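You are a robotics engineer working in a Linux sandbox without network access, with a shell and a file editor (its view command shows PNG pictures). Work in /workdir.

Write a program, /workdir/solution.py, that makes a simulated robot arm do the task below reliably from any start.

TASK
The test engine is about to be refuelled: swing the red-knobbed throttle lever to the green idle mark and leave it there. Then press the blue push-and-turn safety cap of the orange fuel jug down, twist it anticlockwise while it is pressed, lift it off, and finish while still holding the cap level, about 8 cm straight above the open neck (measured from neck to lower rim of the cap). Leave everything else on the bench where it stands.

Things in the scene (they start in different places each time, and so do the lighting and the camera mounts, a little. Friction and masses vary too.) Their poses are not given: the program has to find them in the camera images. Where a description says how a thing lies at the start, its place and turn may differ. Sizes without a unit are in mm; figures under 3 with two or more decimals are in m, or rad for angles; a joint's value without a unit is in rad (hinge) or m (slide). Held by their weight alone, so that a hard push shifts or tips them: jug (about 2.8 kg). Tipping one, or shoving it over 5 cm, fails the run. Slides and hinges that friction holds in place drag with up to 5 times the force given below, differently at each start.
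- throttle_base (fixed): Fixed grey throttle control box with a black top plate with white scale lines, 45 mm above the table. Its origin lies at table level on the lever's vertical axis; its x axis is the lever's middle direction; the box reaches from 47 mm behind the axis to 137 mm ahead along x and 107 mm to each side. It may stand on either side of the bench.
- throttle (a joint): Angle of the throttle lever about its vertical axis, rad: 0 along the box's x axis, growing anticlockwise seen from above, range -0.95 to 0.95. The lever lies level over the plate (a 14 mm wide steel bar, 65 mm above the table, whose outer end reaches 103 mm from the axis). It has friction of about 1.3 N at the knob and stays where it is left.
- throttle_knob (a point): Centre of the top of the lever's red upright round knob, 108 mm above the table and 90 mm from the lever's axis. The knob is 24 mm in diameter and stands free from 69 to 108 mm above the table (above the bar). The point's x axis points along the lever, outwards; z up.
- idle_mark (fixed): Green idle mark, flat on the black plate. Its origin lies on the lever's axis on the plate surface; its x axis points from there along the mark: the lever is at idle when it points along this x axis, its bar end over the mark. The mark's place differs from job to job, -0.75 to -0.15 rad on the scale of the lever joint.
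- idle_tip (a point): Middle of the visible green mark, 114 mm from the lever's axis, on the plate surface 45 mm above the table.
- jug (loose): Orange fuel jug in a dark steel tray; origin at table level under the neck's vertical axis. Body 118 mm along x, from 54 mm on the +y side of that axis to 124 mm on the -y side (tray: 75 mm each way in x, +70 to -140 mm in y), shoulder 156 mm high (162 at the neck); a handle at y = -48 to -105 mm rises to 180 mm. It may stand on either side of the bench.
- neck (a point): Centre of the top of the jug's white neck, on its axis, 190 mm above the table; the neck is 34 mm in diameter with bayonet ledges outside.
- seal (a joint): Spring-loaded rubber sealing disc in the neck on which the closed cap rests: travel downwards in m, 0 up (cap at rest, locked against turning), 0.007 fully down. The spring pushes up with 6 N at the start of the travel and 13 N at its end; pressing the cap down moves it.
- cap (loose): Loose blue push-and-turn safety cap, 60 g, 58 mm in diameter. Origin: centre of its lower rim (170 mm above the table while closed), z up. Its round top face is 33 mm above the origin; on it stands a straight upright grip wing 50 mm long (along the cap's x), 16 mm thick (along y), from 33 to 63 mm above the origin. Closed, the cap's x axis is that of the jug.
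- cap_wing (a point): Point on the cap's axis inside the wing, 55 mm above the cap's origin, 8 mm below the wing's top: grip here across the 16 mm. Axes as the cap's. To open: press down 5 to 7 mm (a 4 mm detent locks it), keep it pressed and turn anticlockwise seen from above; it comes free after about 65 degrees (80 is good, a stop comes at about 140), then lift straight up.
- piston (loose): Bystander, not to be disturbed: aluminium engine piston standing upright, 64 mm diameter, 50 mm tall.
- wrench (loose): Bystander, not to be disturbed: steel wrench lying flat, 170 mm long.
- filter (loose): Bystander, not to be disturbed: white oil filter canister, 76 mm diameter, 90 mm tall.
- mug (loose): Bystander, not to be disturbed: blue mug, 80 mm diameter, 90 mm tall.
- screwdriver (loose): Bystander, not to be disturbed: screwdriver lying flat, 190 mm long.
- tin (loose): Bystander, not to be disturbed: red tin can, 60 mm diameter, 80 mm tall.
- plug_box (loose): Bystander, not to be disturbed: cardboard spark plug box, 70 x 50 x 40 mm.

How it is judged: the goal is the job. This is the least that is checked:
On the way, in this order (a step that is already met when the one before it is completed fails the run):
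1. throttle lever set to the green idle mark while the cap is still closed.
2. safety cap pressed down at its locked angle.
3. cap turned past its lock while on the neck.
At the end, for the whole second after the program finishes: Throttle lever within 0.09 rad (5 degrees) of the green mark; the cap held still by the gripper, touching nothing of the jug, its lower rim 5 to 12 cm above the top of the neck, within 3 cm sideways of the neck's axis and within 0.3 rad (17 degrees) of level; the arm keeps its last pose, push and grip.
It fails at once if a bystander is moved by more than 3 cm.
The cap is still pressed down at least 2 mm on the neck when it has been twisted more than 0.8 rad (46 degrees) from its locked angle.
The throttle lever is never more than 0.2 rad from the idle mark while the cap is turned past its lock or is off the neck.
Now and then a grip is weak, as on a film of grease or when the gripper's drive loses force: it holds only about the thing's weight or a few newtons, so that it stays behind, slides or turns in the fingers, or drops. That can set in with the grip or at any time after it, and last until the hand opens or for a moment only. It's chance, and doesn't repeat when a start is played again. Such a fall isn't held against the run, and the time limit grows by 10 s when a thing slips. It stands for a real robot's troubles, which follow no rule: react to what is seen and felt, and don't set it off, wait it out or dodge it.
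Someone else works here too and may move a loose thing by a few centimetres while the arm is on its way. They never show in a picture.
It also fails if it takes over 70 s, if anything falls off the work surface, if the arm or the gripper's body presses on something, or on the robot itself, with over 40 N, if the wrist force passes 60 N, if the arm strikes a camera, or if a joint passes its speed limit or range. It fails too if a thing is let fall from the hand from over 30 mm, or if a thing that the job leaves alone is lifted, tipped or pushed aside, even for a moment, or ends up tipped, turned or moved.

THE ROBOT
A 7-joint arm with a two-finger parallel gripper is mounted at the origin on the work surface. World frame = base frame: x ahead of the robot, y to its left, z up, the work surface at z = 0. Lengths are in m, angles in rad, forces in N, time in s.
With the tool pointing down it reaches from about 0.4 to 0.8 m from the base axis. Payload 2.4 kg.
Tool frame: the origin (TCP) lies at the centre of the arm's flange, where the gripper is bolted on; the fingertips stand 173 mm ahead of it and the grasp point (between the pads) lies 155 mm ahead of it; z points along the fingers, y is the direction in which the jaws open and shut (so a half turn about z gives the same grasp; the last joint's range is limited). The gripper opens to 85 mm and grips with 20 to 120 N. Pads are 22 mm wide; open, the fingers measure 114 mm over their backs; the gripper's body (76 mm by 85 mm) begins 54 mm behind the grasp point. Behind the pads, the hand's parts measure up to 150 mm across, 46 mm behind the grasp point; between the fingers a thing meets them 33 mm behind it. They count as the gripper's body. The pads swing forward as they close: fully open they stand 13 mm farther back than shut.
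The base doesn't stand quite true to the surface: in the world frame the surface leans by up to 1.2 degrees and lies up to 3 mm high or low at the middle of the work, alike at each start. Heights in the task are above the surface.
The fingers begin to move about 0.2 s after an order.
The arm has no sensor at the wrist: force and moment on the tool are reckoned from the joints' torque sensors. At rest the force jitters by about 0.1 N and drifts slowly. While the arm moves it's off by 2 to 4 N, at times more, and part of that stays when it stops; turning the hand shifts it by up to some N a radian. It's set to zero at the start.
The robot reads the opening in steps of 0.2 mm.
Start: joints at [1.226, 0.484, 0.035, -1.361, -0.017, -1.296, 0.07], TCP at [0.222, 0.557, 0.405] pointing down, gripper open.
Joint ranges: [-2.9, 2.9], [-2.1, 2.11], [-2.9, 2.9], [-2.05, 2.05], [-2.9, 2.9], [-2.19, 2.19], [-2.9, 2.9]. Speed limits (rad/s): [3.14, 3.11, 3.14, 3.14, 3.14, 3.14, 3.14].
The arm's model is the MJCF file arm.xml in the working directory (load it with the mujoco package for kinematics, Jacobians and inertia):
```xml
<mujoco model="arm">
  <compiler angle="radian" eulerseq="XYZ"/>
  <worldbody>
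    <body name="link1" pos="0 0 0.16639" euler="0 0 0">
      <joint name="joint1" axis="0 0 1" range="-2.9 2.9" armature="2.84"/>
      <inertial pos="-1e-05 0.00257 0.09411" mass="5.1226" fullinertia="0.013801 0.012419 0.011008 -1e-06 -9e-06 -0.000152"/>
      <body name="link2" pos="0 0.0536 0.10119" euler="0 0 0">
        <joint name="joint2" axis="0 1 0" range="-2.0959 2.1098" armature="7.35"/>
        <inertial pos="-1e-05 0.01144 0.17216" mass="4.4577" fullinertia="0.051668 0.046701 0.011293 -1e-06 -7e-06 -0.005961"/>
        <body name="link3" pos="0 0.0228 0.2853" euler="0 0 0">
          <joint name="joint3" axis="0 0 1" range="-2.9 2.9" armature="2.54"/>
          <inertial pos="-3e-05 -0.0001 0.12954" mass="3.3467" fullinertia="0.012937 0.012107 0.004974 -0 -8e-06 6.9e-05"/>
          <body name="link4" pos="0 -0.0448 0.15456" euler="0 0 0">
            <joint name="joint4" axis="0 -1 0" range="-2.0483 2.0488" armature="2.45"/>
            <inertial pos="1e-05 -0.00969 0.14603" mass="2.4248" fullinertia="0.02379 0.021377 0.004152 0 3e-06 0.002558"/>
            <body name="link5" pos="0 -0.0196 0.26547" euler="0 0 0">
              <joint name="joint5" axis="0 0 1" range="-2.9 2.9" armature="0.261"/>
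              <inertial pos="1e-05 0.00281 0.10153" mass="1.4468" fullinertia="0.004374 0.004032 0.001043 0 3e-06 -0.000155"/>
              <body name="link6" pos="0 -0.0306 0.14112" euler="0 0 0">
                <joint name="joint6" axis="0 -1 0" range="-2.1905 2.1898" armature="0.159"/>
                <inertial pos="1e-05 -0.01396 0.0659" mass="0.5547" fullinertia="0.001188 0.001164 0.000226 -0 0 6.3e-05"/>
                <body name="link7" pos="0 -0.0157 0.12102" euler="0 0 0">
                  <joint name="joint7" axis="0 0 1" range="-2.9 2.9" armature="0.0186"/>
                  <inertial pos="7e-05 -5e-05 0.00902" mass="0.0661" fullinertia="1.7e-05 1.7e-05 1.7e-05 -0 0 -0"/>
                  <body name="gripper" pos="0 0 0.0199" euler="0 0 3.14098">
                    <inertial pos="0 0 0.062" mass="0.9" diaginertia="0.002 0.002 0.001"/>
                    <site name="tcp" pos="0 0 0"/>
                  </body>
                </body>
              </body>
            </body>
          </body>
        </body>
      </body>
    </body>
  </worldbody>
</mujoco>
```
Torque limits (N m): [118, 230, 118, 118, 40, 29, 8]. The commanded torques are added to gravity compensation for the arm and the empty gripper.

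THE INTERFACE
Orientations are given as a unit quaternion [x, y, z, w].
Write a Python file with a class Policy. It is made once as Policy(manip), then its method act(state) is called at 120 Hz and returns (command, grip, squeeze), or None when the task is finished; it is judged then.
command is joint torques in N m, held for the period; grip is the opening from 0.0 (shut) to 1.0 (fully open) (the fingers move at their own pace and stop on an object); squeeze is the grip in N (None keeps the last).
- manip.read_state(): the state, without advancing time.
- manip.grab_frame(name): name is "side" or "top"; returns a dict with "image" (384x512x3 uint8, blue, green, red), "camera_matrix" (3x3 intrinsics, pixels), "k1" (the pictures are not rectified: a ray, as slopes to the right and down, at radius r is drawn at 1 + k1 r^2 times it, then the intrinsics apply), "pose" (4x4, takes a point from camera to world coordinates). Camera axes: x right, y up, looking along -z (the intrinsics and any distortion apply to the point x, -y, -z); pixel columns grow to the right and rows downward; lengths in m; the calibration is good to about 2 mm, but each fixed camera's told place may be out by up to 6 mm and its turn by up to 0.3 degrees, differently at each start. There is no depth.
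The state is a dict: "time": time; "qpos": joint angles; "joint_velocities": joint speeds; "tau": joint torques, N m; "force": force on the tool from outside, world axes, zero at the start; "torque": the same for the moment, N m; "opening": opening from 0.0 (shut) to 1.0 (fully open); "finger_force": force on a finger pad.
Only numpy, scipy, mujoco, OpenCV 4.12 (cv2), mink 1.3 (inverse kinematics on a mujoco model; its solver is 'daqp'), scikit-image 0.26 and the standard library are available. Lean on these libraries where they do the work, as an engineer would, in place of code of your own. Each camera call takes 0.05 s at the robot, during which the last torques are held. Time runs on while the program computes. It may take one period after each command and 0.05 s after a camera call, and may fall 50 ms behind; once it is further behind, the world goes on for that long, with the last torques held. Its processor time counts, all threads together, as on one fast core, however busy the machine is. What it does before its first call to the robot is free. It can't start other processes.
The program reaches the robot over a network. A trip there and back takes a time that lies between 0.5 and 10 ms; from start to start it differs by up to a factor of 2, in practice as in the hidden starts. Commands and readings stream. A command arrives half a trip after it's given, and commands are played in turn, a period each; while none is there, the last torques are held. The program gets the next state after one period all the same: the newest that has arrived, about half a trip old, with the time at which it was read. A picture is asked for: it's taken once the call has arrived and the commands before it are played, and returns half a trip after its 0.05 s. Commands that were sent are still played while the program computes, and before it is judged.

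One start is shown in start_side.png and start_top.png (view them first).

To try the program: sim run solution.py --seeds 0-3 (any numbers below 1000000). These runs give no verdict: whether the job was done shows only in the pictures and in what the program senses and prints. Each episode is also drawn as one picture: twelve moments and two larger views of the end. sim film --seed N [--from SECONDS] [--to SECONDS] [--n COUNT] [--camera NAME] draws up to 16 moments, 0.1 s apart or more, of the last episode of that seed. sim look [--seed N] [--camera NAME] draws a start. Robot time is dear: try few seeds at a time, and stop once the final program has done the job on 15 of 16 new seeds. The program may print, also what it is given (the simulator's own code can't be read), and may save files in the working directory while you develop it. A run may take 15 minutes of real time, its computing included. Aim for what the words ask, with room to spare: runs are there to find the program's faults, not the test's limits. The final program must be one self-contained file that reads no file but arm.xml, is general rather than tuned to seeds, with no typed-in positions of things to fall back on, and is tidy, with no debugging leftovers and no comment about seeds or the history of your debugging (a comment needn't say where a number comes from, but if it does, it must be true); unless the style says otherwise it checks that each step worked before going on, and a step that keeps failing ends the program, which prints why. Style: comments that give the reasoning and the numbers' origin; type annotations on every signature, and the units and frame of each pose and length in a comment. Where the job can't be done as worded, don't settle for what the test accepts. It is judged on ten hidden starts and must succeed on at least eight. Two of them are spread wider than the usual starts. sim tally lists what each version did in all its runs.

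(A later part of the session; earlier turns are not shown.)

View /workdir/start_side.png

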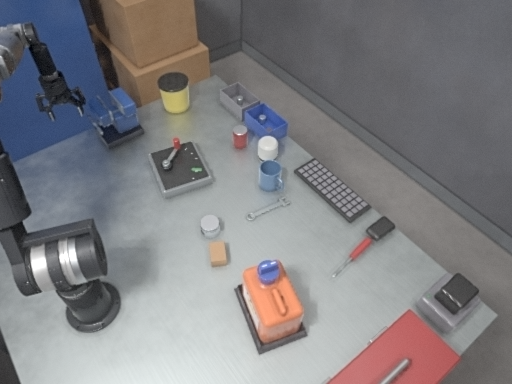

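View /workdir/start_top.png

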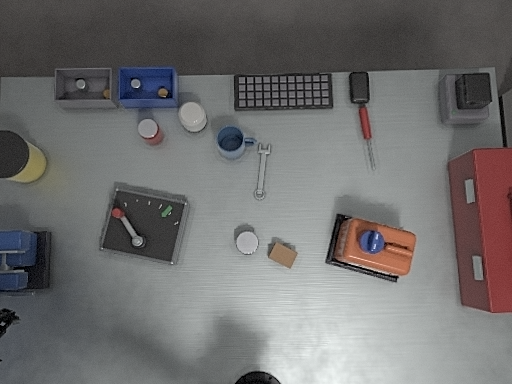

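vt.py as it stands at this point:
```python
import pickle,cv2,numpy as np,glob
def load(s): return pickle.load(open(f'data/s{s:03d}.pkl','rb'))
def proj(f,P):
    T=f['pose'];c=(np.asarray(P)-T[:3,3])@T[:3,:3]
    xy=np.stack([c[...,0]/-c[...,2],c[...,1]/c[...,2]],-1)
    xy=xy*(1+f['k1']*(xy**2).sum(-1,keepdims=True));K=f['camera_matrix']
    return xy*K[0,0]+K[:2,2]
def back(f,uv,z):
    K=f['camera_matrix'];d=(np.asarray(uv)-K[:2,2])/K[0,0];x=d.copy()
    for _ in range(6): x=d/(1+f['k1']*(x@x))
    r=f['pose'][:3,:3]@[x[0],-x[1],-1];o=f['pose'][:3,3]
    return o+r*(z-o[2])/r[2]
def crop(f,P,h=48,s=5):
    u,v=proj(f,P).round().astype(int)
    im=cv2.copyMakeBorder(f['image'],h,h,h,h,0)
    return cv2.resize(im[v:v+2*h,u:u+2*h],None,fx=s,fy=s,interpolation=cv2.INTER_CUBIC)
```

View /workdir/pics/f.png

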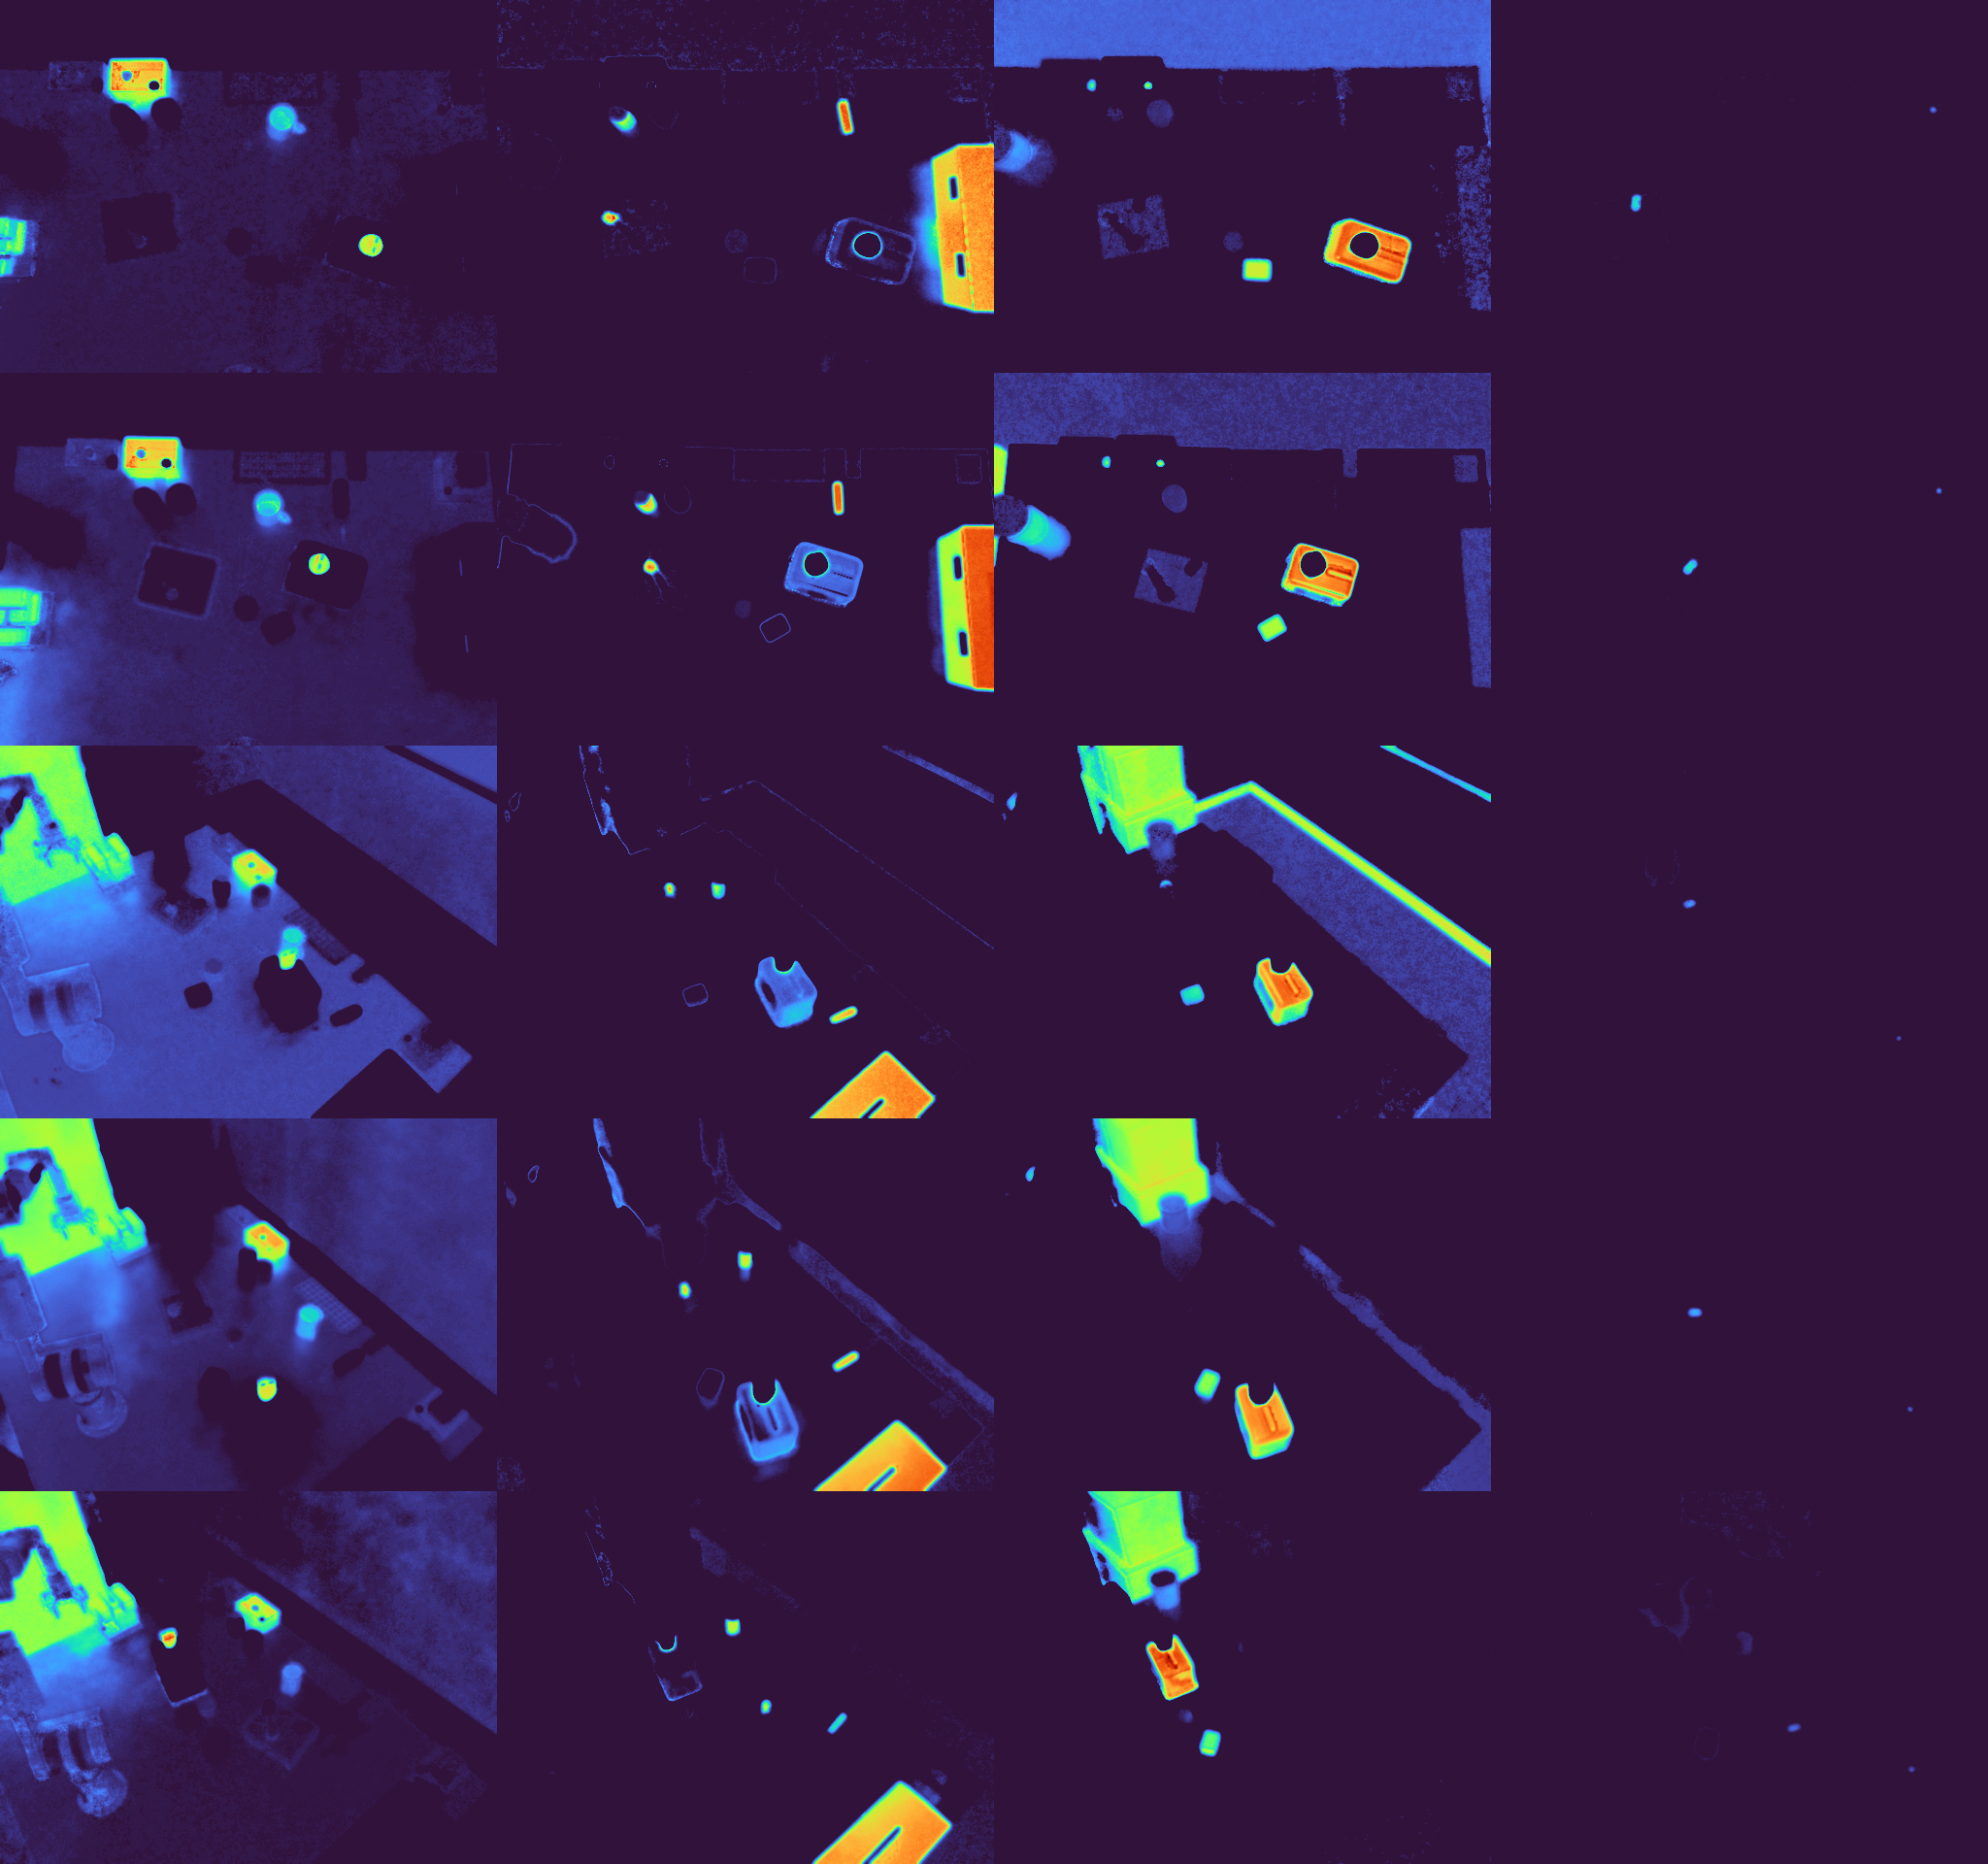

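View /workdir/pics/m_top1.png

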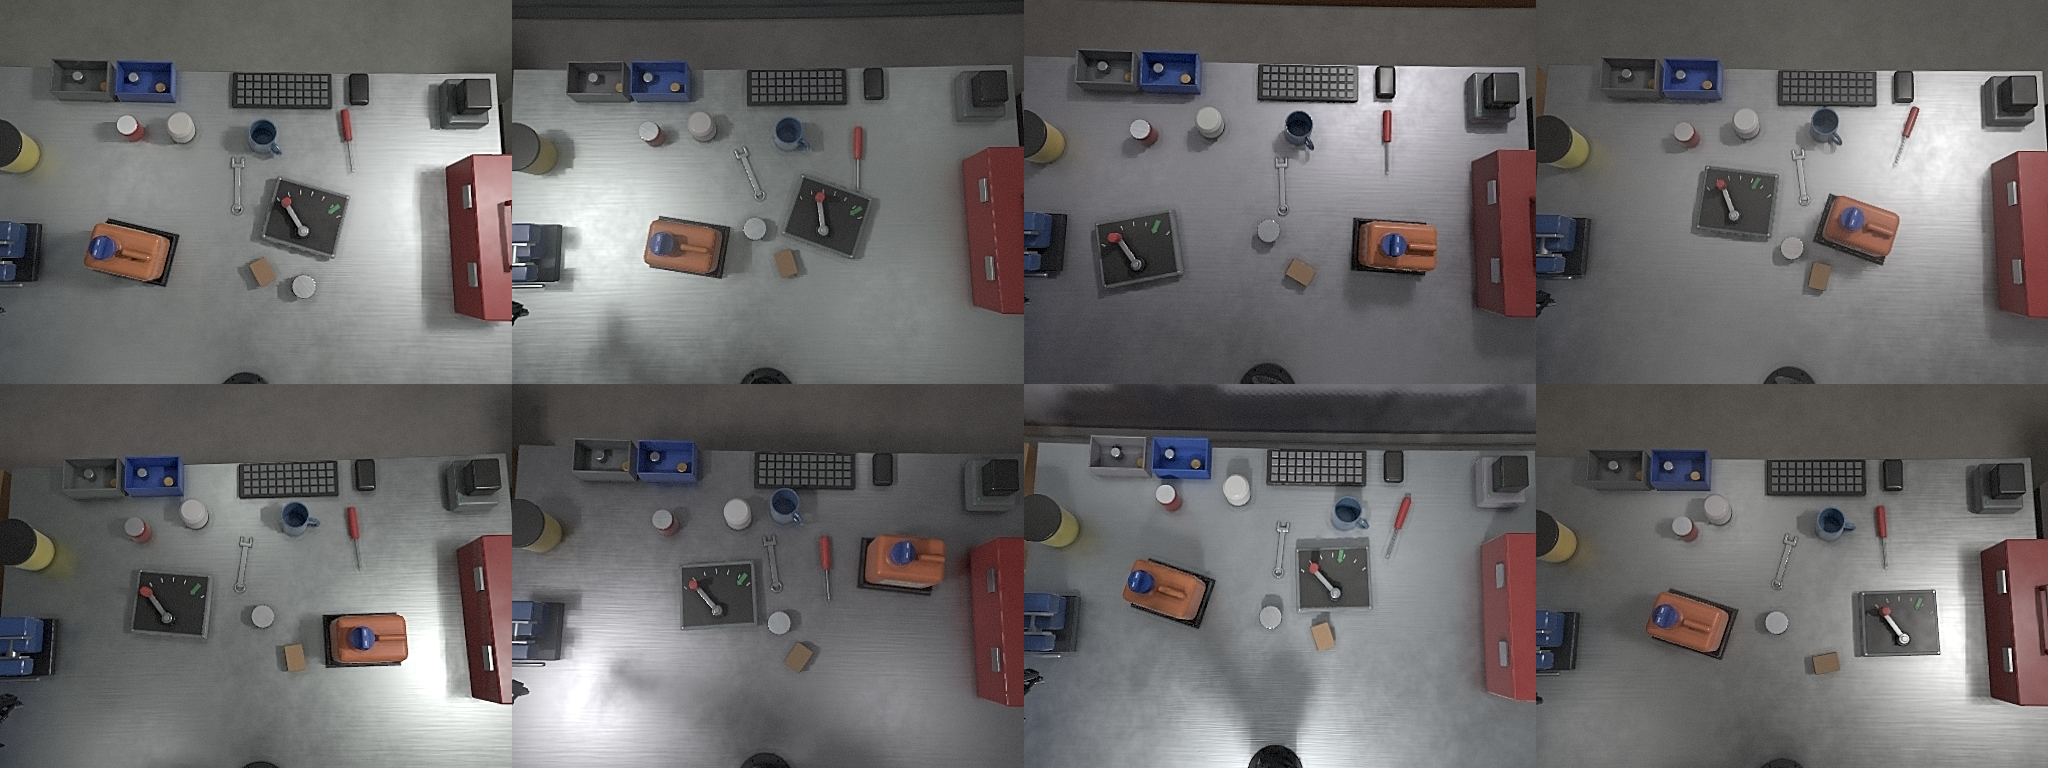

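```bash
cd /workdir; cat > p_vision.py <<'E'
from __future__ import annotations
from collections import deque
from collections.abc import Callable, Generator
from dataclasses import dataclass
from typing import Any
import cv2, numpy as np
from scipy.optimize import least_squares
from scipy.spatial.transform import Rotation
Array = np.ndarray
UP = np.array([0.0, 0.0, 1.0])
PLATE_Z, BAR_Z, KNOB_TOP_Z = 0.045, 0.069, 0.108
KNOB_WIDTH, KNOB_RADIUS, MARK_RADIUS, BAR_WIDTH = 0.024, 0.090, 0.114, 0.014
HUB_WIDTH=0.030
CAP_Z, CAP_WIDTH, CAP_FACE, WING_TOP, WING_LENGTH, WING_WIDTH = 0.170, 0.058, 0.033, 0.063, 0.050, 0.016
class StepFailed(Exception): pass

def heading(angle: float) -> Array:
    return np.array([np.cos(angle), np.sin(angle), 0.0])
def bearing(v): return float(np.arctan2(v[1], v[0]))
def wrap(angle, period=2*np.pi): return (angle + period / 2) % period - period / 2

def cylinder(diameter, z0, z1):
    ring = diameter / 2 * np.array([heading(a) for a in np.linspace(0, 2 * np.pi, 20, endpoint=False)])
    return np.vstack([ring + z0 * UP, ring + z1 * UP])
def box(x, y, z, rounding=0.0):
    corners = np.array([(a, b, 0.) for a in (x[0] + rounding, x[1] - rounding) for b in (y[0] + rounding, y[1] - rounding)])
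    return np.vstack([c + cylinder(2 * rounding, *z) for c in corners]) if rounding else np.vstack([corners + h * UP for h in z])

KNOB = [cylinder(KNOB_WIDTH, BAR_Z - KNOB_TOP_Z, 0)]
LEVER = [cylinder(HUB_WIDTH, 0, 0.003), box((0, 0.07), (-0.007, 0.007), (-0.004, 0))]
CAP = [cylinder(CAP_WIDTH, 0, CAP_FACE), box((-.025, .025), (-.008, .008), (CAP_FACE, WING_TOP), .004)]
JUG = [np.vstack([box((-.059, .059), (-.124, .054), (.02-CAP_Z, .144-CAP_Z), .015), box((-.051, .051), (-.116, .046), (.15-CAP_Z, .156-CAP_Z), .012)])]

class View:
    def __init__(self, frame):
        self.matrix = np.asarray(frame["camera_matrix"], float)
        self.distortion = np.array([frame["k1"], 0, 0, 0], float)
        pose = np.asarray(frame["pose"])
        self.origin = pose[:3, 3]
        self.axes = pose[:3, :3] * [1, -1, -1]
        b, g, r = cv2.split(cv2.GaussianBlur(frame["image"].astype(np.float32), (0, 0), 0.6))
        level = np.maximum(np.maximum(b, g), r) + 20
        self.colour = {
            "blue": np.clip((b - np.maximum(r, g)) / level / 0.35, 0, 1),
            "red": np.clip((r - g - 2 * np.abs(g - b)) / level / 0.45, 0, 1),
            "green": np.clip((g - np.maximum(r, b)) / level / 0.15, 0, 1),
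            "orange": np.clip(np.minimum(r - b, np.minimum(4 * (g - b), 2 * (r - g))) / level / 0.4, 0, 1),
            "bright": np.log(level),
        }
    def project(self, points):
        local = (np.atleast_2d(points) - self.origin) @ self.axes
        return cv2.projectPoints(local, np.zeros(3), np.zeros(3), self.matrix, self.distortion)[0][:, 0]
    def on_plane(self, pixel, z):
        slopes = cv2.undistortPoints(np.array([[pixel]], float), self.matrix, self.distortion)[0, 0]
        ray = self.axes @ [*slopes, 1.0]
        return self.origin + ray * (z - self.origin[2]) / ray[2]
    def blobs(self, colour, z, area):
        strength = self.colour[colour]
        count, labels, stats, _ = cv2.connectedComponentsWithStats((strength > 0.4).astype(np.uint8))
        pixel_area = ((self.origin[2] - z) / self.matrix[0, 0]) ** 2
        out=[]
        for i in 1 + np.argsort(-stats[1:, cv2.CC_STAT_AREA]):
            if area[0] < stats[i, cv2.CC_STAT_AREA] * pixel_area < area[1]:
                m = cv2.moments(strength * (labels == i))
                out.append(self.on_plane((m["m10"] / m["m00"], m["m01"] / m["m00"]), z))
        return out
    def match(self, colour, parts, at, turn, reach):
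        R = Rotation.from_euler("z", turn)
        outlines = [self.project(at + R.apply(p)) for p in parts]
        everything = np.vstack(outlines)
        corner = np.floor(everything.min(0)) - 6
        size = (np.ceil(everything.max(0)) + 7 - corner).astype(int)
        fine = np.zeros(4 * size[::-1], np.uint8)
        for o in outlines:
            cv2.fillConvexPoly(fine, cv2.convexHull(np.rint((o - corner + 0.5) * 4 - 0.5).astype(np.int32)), 255)
        mask = cv2.resize(fine, size, interpolation=cv2.INTER_AREA).astype(np.float32) / 255
        kernel = mask - cv2.GaussianBlur(mask, (0, 0), 2.5)
        window = cv2.getRectSubPix(self.colour[colour], size + 2 * reach, corner + (size - 1) / 2)
        response = cv2.matchTemplate(window, kernel / np.sum(kernel * mask), cv2.TM_CCORR)
        _, score, _, (u, v) = cv2.minMaxLoc(response[1:-1, 1:-1])
        shift = np.array([u + 1., v + 1.]) - reach
        for k, (a, b, c) in enumerate((response[v + 1, u:u + 3], response[v:v + 3, u + 1])):
            shift[k] += np.clip(0.5 * (a - c) / min(a - 2 * b + c, -1e-6), -0.5, 0.5)
        return self.project(at)[0] + shift, score
    def locate(self, colour, parts, at, turn, reach):
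        px, s = self.match(colour, parts, at, turn, reach)
        return self.on_plane(px, at[2]), s

def find_throttle(top):
    best = (0, None)
    for mark in top.blobs("green", PLATE_Z, (1.5e-4, 1.2e-3)):
        for blob in top.blobs("red", KNOB_TOP_Z, (2e-4, 1.5e-3)):
            if np.linalg.norm((blob - mark)[:2]) > KNOB_RADIUS + MARK_RADIUS: continue
            knob, ks = top.locate("red", KNOB, blob, 0, 6)
            gap = np.linalg.norm((mark - knob)[:2])
            corner = np.arccos(np.clip((gap**2 + KNOB_RADIUS**2 - MARK_RADIUS**2) / (2 * gap * KNOB_RADIUS), -1, 1))
            for side in (-1, 1):
                angle = bearing(mark - knob) + side * corner + np.pi
                guess = np.append(knob[:2], BAR_Z) - KNOB_RADIUS * heading(angle)
                hub, s = top.locate("bright", LEVER, guess, angle, 4)
                if s > best[0]: best = (s, hub, knob, mark, guess, ks, best[0])
    return best

def find_jug(top):
    body = top.blobs("orange", 0.156, (0.01, 0.05))[0]
    blues = top.blobs("blue", CAP_Z + CAP_FACE, (1e-3, 6e-3))
    cap = min(blues, key=lambda p: np.linalg.norm(p - body)); cap[2] = CAP_Z
    cap, cs = top.locate("blue", CAP, cap, 0, 8)
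    mid=top.on_plane(top.project(body)[0],0.12)
    yaw0 = yaw = bearing(cap - mid) - np.pi / 2
    for step, n in ((0.1, 4), (0.025, 3)):
        yaws = yaw + step * np.arange(-n, n + 1)
        sc = [top.match("orange", JUG, cap, y, 4)[1] for y in yaws]
        yaw = yaws[np.argmax(sc)]
    cap, cs = top.locate("blue", CAP, cap, yaw, 4)
    return cap, yaw, cs, max(sc), yaw0, top.locate("orange", JUG, cap, yaw, 4)[0]-cap
E
cat > tv.py <<'E'
from p_vision import *
import vt,time
np.set_printoptions(precision=1,suppress=True,linewidth=200)
cv2.setNumThreads(0)
L=[];rows=[]
def tri(views,px,g):
    return least_squares(lambda p:np.concatenate([v.project(p)[0]-x for v,x in zip(views,px)]),g)
for s in range(20):
    d=vt.load(s);t0=time.time();top=View(d['top'][0]);side=View(d['side'][0]);t1=time.time()
    sc,hub,knob,mark,g,ks,s2=find_throttle(top);t2=time.time()
    cap,yaw,cs,js,yaw0,dj=find_jug(top);t3=time.time()
    pk,a=side.match('red',KNOB,knob,0,10);pc,b=side.match('blue',CAP,cap,yaw,12);pm=side.on_plane(side.project(mark)[0],PLATE_Z)
    K=tri((top,side),(top.project(knob)[0],pk),knob);C=tri((top,side),(top.project(cap)[0],pc),cap)
    rows+=[[*K.x[:2],K.x[2]-knob[2]],[*C.x[:2],C.x[2]-cap[2]]]
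    print(f"{s:2d} lev {sc:.2f} k {ks:.2f}/{a:.2f} r {1e3*np.linalg.norm((knob-hub)[:2]):.1f} {1e3*np.linalg.norm((mark-hub)[:2]):.1f} ang {bearing(knob-hub):.2f} {bearing(mark-hub):.2f}",1e3*(hub-g)[:2],f"| cap {cs:.2f}/{b:.2f} jug {js:.2f} yaw {yaw:.2f} {yaw0:.2f}",1e3*dj[:2],'side-top',1e3*(side.on_plane(pk,knob[2])-knob)[:2],1e3*(side.on_plane(pc,cap[2])-cap)[:2],1e3*np.diff([t0,t1,t2,t3]))
    for v,f in((top,d['top'][0]),):
      for c,items in(((hub+knob+mark)/3,[(KNOB,knob,0),(LEVER,hub,bearing(knob-hub)),([cylinder(.004,0,0)],mark,0)]),(cap+[0,-.03,-.05],[(CAP,cap,yaw),(JUG,cap,yaw)])):
        im=vt.crop(f,c,45,4);o=vt.proj(f,c).round()-45
        for parts,at,y in items:
            for p in parts: cv2.polylines(im,[cv2.convexHull(((v.project(at+Rotation.from_euler('z',y).apply(p))-o+.5)*4-.5).round().astype('i4'))],True,(0,255,255))
        L.append(im)
cv2.imwrite('pics/fit.png',np.vstack([np.hstack(L[i:i+4]) for i in range(0,12,4)]))
rows=np.array(rows);A=np.c_[rows[:,:2]-[.5,0],np.ones(len(rows))];c=np.linalg.lstsq(A,rows[:,2],rcond=None)[0];print(c*1e3,np.std(A@c-rows[:,2])*1e3,rows[:,:2].min(0)*100,rows[:,:2].max(0)*100)
E
python tv.py
```

View /workdir/pics/fit.png

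```text
 0 lev 0.95 k 0.56/0.55 r 90.2 111.7 ang 0.78 -0.10 [ 2.1 -2.4] | cap 0.41/0.36 jug 0.61 yaw -0.35 -0.43 [1.5 2.2] side-top [-6.7  1.9] [-0.2  6.7] [38.4 14.4 57.5]
 1 lev 0.71 k 0.51/0.60 r 89.2 112.3 ang 0.45 -0.63 [ 1.3 -1. ] | cap 0.38/0.40 jug 0.49 yaw 0.33 0.33 [2.1 2.5] side-top [  2. -11.] [12.2  5.4] [32.7 12.7 54.4]
 2 lev 0.98 k 0.44/0.43 r 91.7 113.2 ang 0.39 -0.81 [-1.1 -2.1] | cap 0.44/0.36 jug 0.54 yaw -0.27 -0.30 [-3.3  9.1] side-top [1.4 9.7] [ 8.3 24.8] [20.9 15.6 51.9]
 3 lev 0.78 k 0.54/0.48 r 88.1 112.6 ang 0.41 -0.74 [2.  0.1] | cap 0.38/0.30 jug 0.55 yaw 0.04 0.04 [ 2.5 -8.7] side-top [0.7 3.5] [3.8 6.9] [15.3 12.2 47.9]
 4 lev 0.72 k 0.54/0.57 r 91.8 112.7 ang 0.55 -0.73 [-0.6 -2.6] | cap 0.39/0.35 jug 0.59 yaw -0.29 -0.59 [-7.5  7.5] side-top [-4.   2.8] [ 1.6 13.2] [14.3 12.4 53.4]
 5 lev 0.77 k 0.51/0.56 r 88.9 112.6 ang 0.22 -0.83 [ 1.3 -0.7] | cap 0.42/0.38 jug 0.55 yaw -0.14 -0.11 [2.7 0.7] side-top [0.9 3.6] [14.2 30.2] [25.  17.1 49.3]
 6 lev 0.74 k 0.50/0.56 r 90.6 110.4 ang 0.40 -0.87 [ 0.9 -4. ] | cap 0.37/0.39 jug 0.59 yaw -0.07 -0.32 [-7.4  5.5] side-top [8.3 3.8] [ 7.5 18.7] [13.  14.4 45.7]
 7 lev 0.82 k 0.53/0.38 r 86.7 112.4 ang 0.94 -0.39 [2.6 2.2] | cap 0.47/0.41 jug 0.56 yaw -0.18 -0.21 [ 0.3 -7.5] side-top [-0.8  9.4] [ 4.  18.6] [18.4 15.1 48.9]
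 8 lev 0.93 k 0.53/0.53 r 91.5 111.2 ang 0.59 -0.74 [ 0.5 -3.6] | cap 0.25/0.05 jug 0.00 yaw 1.15 0.87 [-8.6  1.9] side-top [-4. -8.] [-21.1 -44.6] [13.8 10.8 49.8]
 9 lev 0.81 k 0.51/0.43 r 88.4 113.3 ang 0.42 -0.86 [1.5 0.5] | cap 0.35/0.29 jug 0.54 yaw -0.24 -0.39 [-7.7 -5.9] side-top [-12.2   5.2] [-6.8 30.6] [15.4 16.7 47.5]
10 lev 0.61 k 0.51/0.48 r 94.1 114.2 ang 0.94 -0.17 [-1.  -4.3] | cap 0.44/0.33 jug 0.60 yaw -0.23 -0.56 [-7.   7.2] side-top [-3.4 11.7] [ 5.7 24.4] [14.4 15.7 48.4]
11 lev 0.80 k 0.54/0.48 r 94.3 113.4 ang 0.36 -0.60 [-2.8 -4.9] | cap 0.49/0.44 jug 0.54 yaw -0.34 -0.51 [-1.9  8.7] side-top [7.7 5.2] [11.3 13.9] [21.2 11.9 48.7]
12 lev 0.88 k 0.50/0.54 r 91.7 113.1 ang 0.48 -0.96 [-1.  -1.8] | cap 0.44/0.50 jug 0.54 yaw -0.20 -0.20 [ 0.1 -6.1] side-top [-7.1  3. ] [-4.2 10.9] [15.2 15.4 52.4]
13 lev 0.78 k 0.49/0.57 r 91.4 113.0 ang 0.06 -1.06 [-1.3 -1.9] | cap 0.22/0.30 jug 0.46 yaw -0.16 -0.16 [0.5 0.8] side-top [-7.5  1. ] [-4.7 16.9] [12.7 10.4 50.3]
14 lev 0.83 k 0.54/0.58 r 89.9 110.7 ang 0.68 -0.37 [ 2.4 -2.9] | cap 0.45/0.40 jug 0.63 yaw -0.05 -0.07 [3.8 2.6] side-top [ 2.9 -8.5] [8.  1.9] [16.5 12.4 54. ]
15 lev 0.74 k 0.43/0.55 r 90.4 111.3 ang 0.38 -0.54 [ 1.  -3.6] | cap 0.38/0.44 jug 0.44 yaw -0.32 -0.32 [2.4 2.1] side-top [-2.4 -4. ] [6.5 7.1] [15.  16.5 52. ]
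16 lev 0.78 k 0.49/0.61 r 92.1 112.0 ang 0.62 -0.75 [-0.3 -3.2] | cap 0.41/0.47 jug 0.61 yaw 0.00 0.08 [-0.7  8.6] side-top [3.  3.6] [ 7.5 12.5] [13.7 17.2 51.1]
17 lev 0.67 k 0.47/0.57 r 91.9 113.1 ang 0.73 -0.63 [-0.6 -2.3] | cap 0.36/0.39 jug 0.46 yaw -0.08 -0.48 [-5.9  8.8] side-top [ 4.6 -4.3] [12.2 10.8] [15.3 16.3 53.7]
18 lev 0.71 k 0.50/0.53 r 91.0 112.0 ang 0.69 -0.17 [ 1.4 -3.4] | cap 0.62/0.56 jug 0.53 yaw -0.28 -0.28 [ 0.6 -3.6] side-top [-2.1  7.8] [ 3.5 18.5] [15.4 11.5 53.9]
19 lev 0.90 k 0.46/0.52 r 90.7 111.7 ang 0.60 -0.47 [ 1.1 -3. ] | cap 0.37/0.49 jug 0.45 yaw -0.31 -0.29 [-2.9 -8.9] side-top [-2.1 -3.5] [2.5 2.9] [21.3 13.2 56.1]
[-84.8  -3.4   9.7] 16.801617331734516 [ 39.2 -33.2] [76.  42.5]
```

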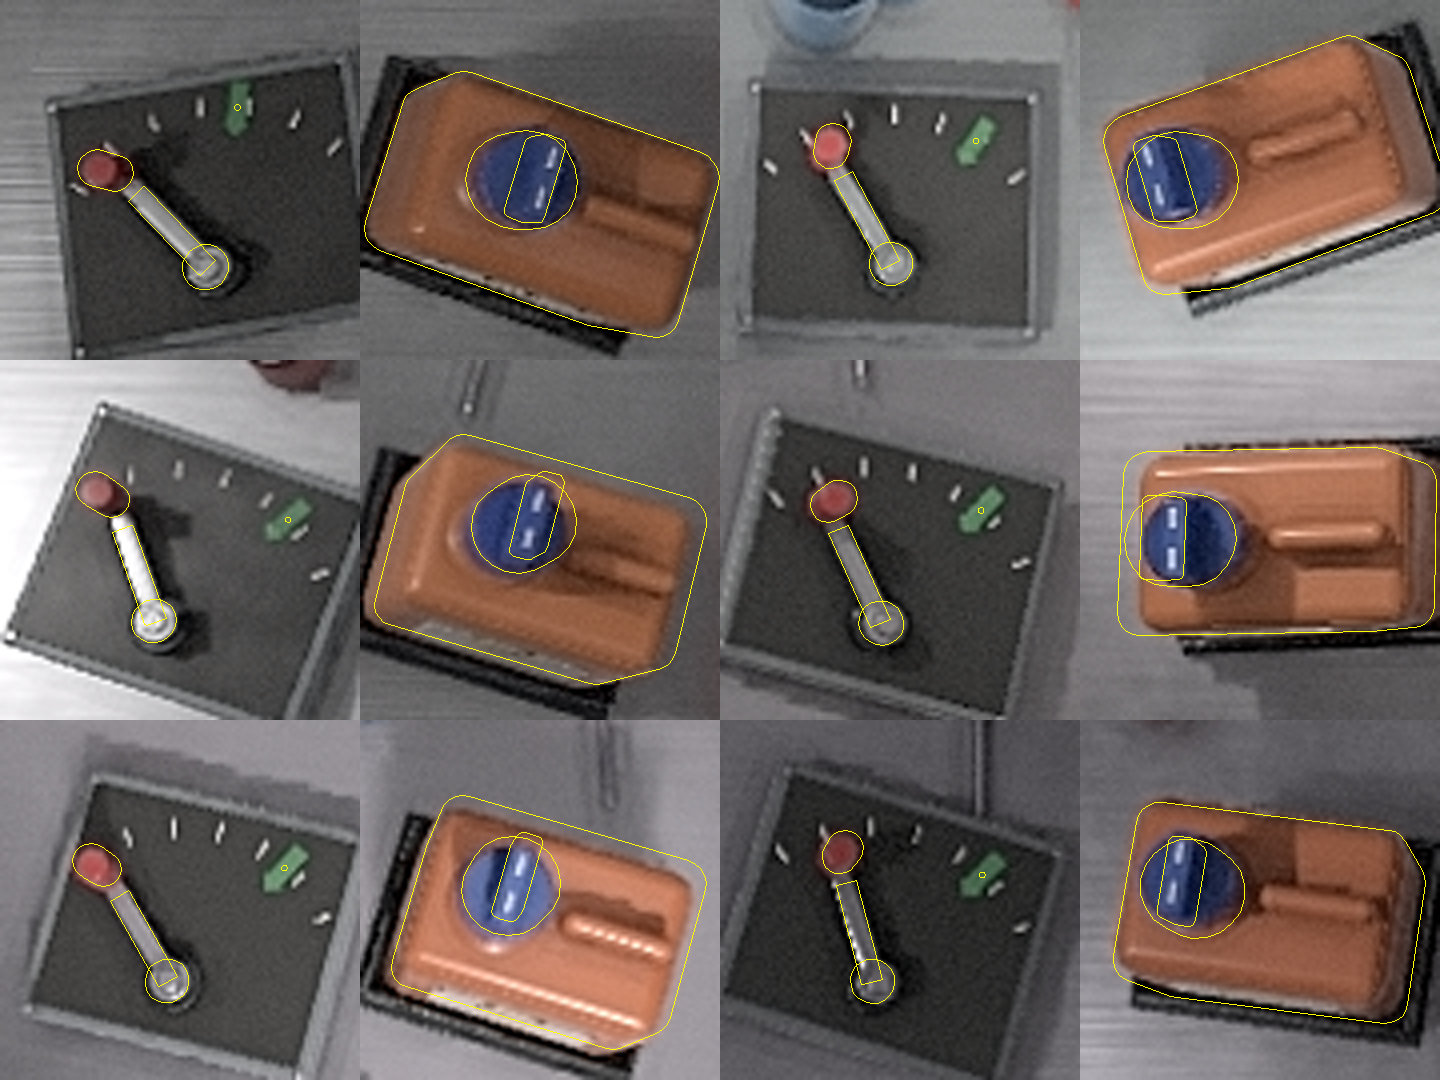

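```bash
cd /workdir; cat > tv2.py <<'E'
from p_vision import *
import vt
np.set_printoptions(precision=2,suppress=True,linewidth=200)
D=[]
for s in range(20):
    if s==8: continue
    d=vt.load(s);top=View(d['top'][0]);side=View(d['side'][0])
    cap,yaw,*_=find_jug(top)
    for v,f in((top,d['top'][0]),(side,d['side'][0])):
        b,g,r=cv2.split(f['image'].astype('f4'));lev=cv2.GaussianBlur(b+r,(0,0),4)+20
        v.colour['lin']=(b-r)/lev; v.colour['nlin']=np.clip(-(b-r)/lev,0,1)
        b,g,r=cv2.split(cv2.GaussianBlur(f['image'].astype('f4'),(0,0),.6))
        v.colour['lin2']=(b-r)/(b+r+20)
    D.append((top,side,cap,yaw))
for c in('lin','lin2'):
  for w in(.050,.052,.054,.056,.058,.060):
    M=[cylinder(w,0,CAP_FACE),CAP[1]]
    R=[]
    for t,s,cap,yaw in D:
        p,a=t.locate(c,M,cap,yaw,6);q,b=s.locate(c,M,p,yaw,10);R.append([a,b,*(1e3*(q-p)[:2])])
    print(c,w,np.mean(R,0),np.std(R,0))
from scipy.optimize import minimize
def J(p):
    hx,y0,y1,rr,zt,zb,ins=p
    return [np.vstack([box((-hx,hx),(-y0,y1),(zb-CAP_Z,zt-ins-CAP_Z),rr),box((-hx+ins,hx-ins),(-y0+ins,y1-ins),(zt-CAP_Z,zt-CAP_Z),rr*.5)])]
for hx in(.052,.054,.056,.059):
  for L in (.16,.166,.172,.178):
    M=J([hx,.035+L/2,L/2-.035,.015,.156,.02,.008]);R=[]
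    for t,s,cap,yaw in D:
        p,a=t.locate('lin',CAP,cap,yaw,6);q,b=t.locate('orange',M,p,yaw,5);R.append([b,*(1e3*(q-p)[:2])])
    print(hx,L,np.mean(R,0),np.std(R,0))
E
python tv2.py
```

```text
lin 0.05 [ 0.31  0.22 -0.76  1.68] [0.05 0.04 5.63 6.3 ]
lin 0.052 [ 0.32  0.22 -0.49  2.26] [0.05 0.04 5.67 6.16]
lin 0.054 [ 0.32  0.21 -0.32  2.89] [0.05 0.04 5.67 6.14]
lin 0.056 [ 0.31  0.21 -0.1   3.49] [0.04 0.04 5.7  6.16]
lin 0.058 [0.3  0.2  0.15 4.14] [0.04 0.04 5.7  6.24]
lin 0.06 [0.28 0.19 0.54 4.95] [0.04 0.04 5.77 6.35]
lin2 0.05 [0.32 0.22 0.13 3.16] [0.05 0.04 5.71 6.64]
lin2 0.052 [0.32 0.22 0.36 3.92] [0.05 0.04 5.62 6.6 ]
lin2 0.054 [0.32 0.21 0.43 4.58] [0.05 0.04 5.65 6.58]
lin2 0.056 [0.31 0.2  0.63 5.49] [0.05 0.04 5.68 6.51]
lin2 0.058 [0.3  0.2  0.82 6.12] [0.05 0.04 5.67 6.74]
lin2 0.06 [0.28 0.19 0.94 6.82] [0.04 0.04 5.94 6.99]
0.052 0.16 [0.42 0.91 0.01] [0.08 4.54 6.66]
0.052 0.166 [0.44 1.72 0.39] [0.1  4.5  3.63]
0.052 0.172 [0.47 1.59 1.02] [0.09 4.4  2.13]
0.052 0.178 [0.48 1.25 1.63] [0.08 4.39 2.78]
0.054 0.16 [ 0.44  0.91 -1.12] [0.07 1.54 5.94]
0.054 0.166 [0.47 1.48 1.45] [0.08 1.14 1.95]
0.054 0.172 [0.5  1.29 1.06] [0.08 1.39 2.1 ]
0.054 0.178 [0.52 1.42 1.6 ] [0.07 1.55 3.02]
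0.056 0.16 [ 0.47  0.43 -1.02] [0.06 1.42 5.68]
0.056 0.166 [0.49 0.77 1.43] [0.06 0.79 1.64]
0.056 0.172 [0.52 0.7  1.35] [0.06 1.   2.28]
0.056 0.178 [0.54 0.7  1.8 ] [0.05 1.1  3.31]
0.059 0.16 [ 0.48 -0.88 -0.55] [0.05 2.55 5.26]
0.059 0.166 [ 0.51 -0.49  1.72] [0.05 2.09 1.38]
0.059 0.172 [ 0.54 -0.59  1.53] [0.06 1.95 2.81]
0.059 0.178 [ 0.54 -0.47  2.09] [0.06 1.77 3.65]
```

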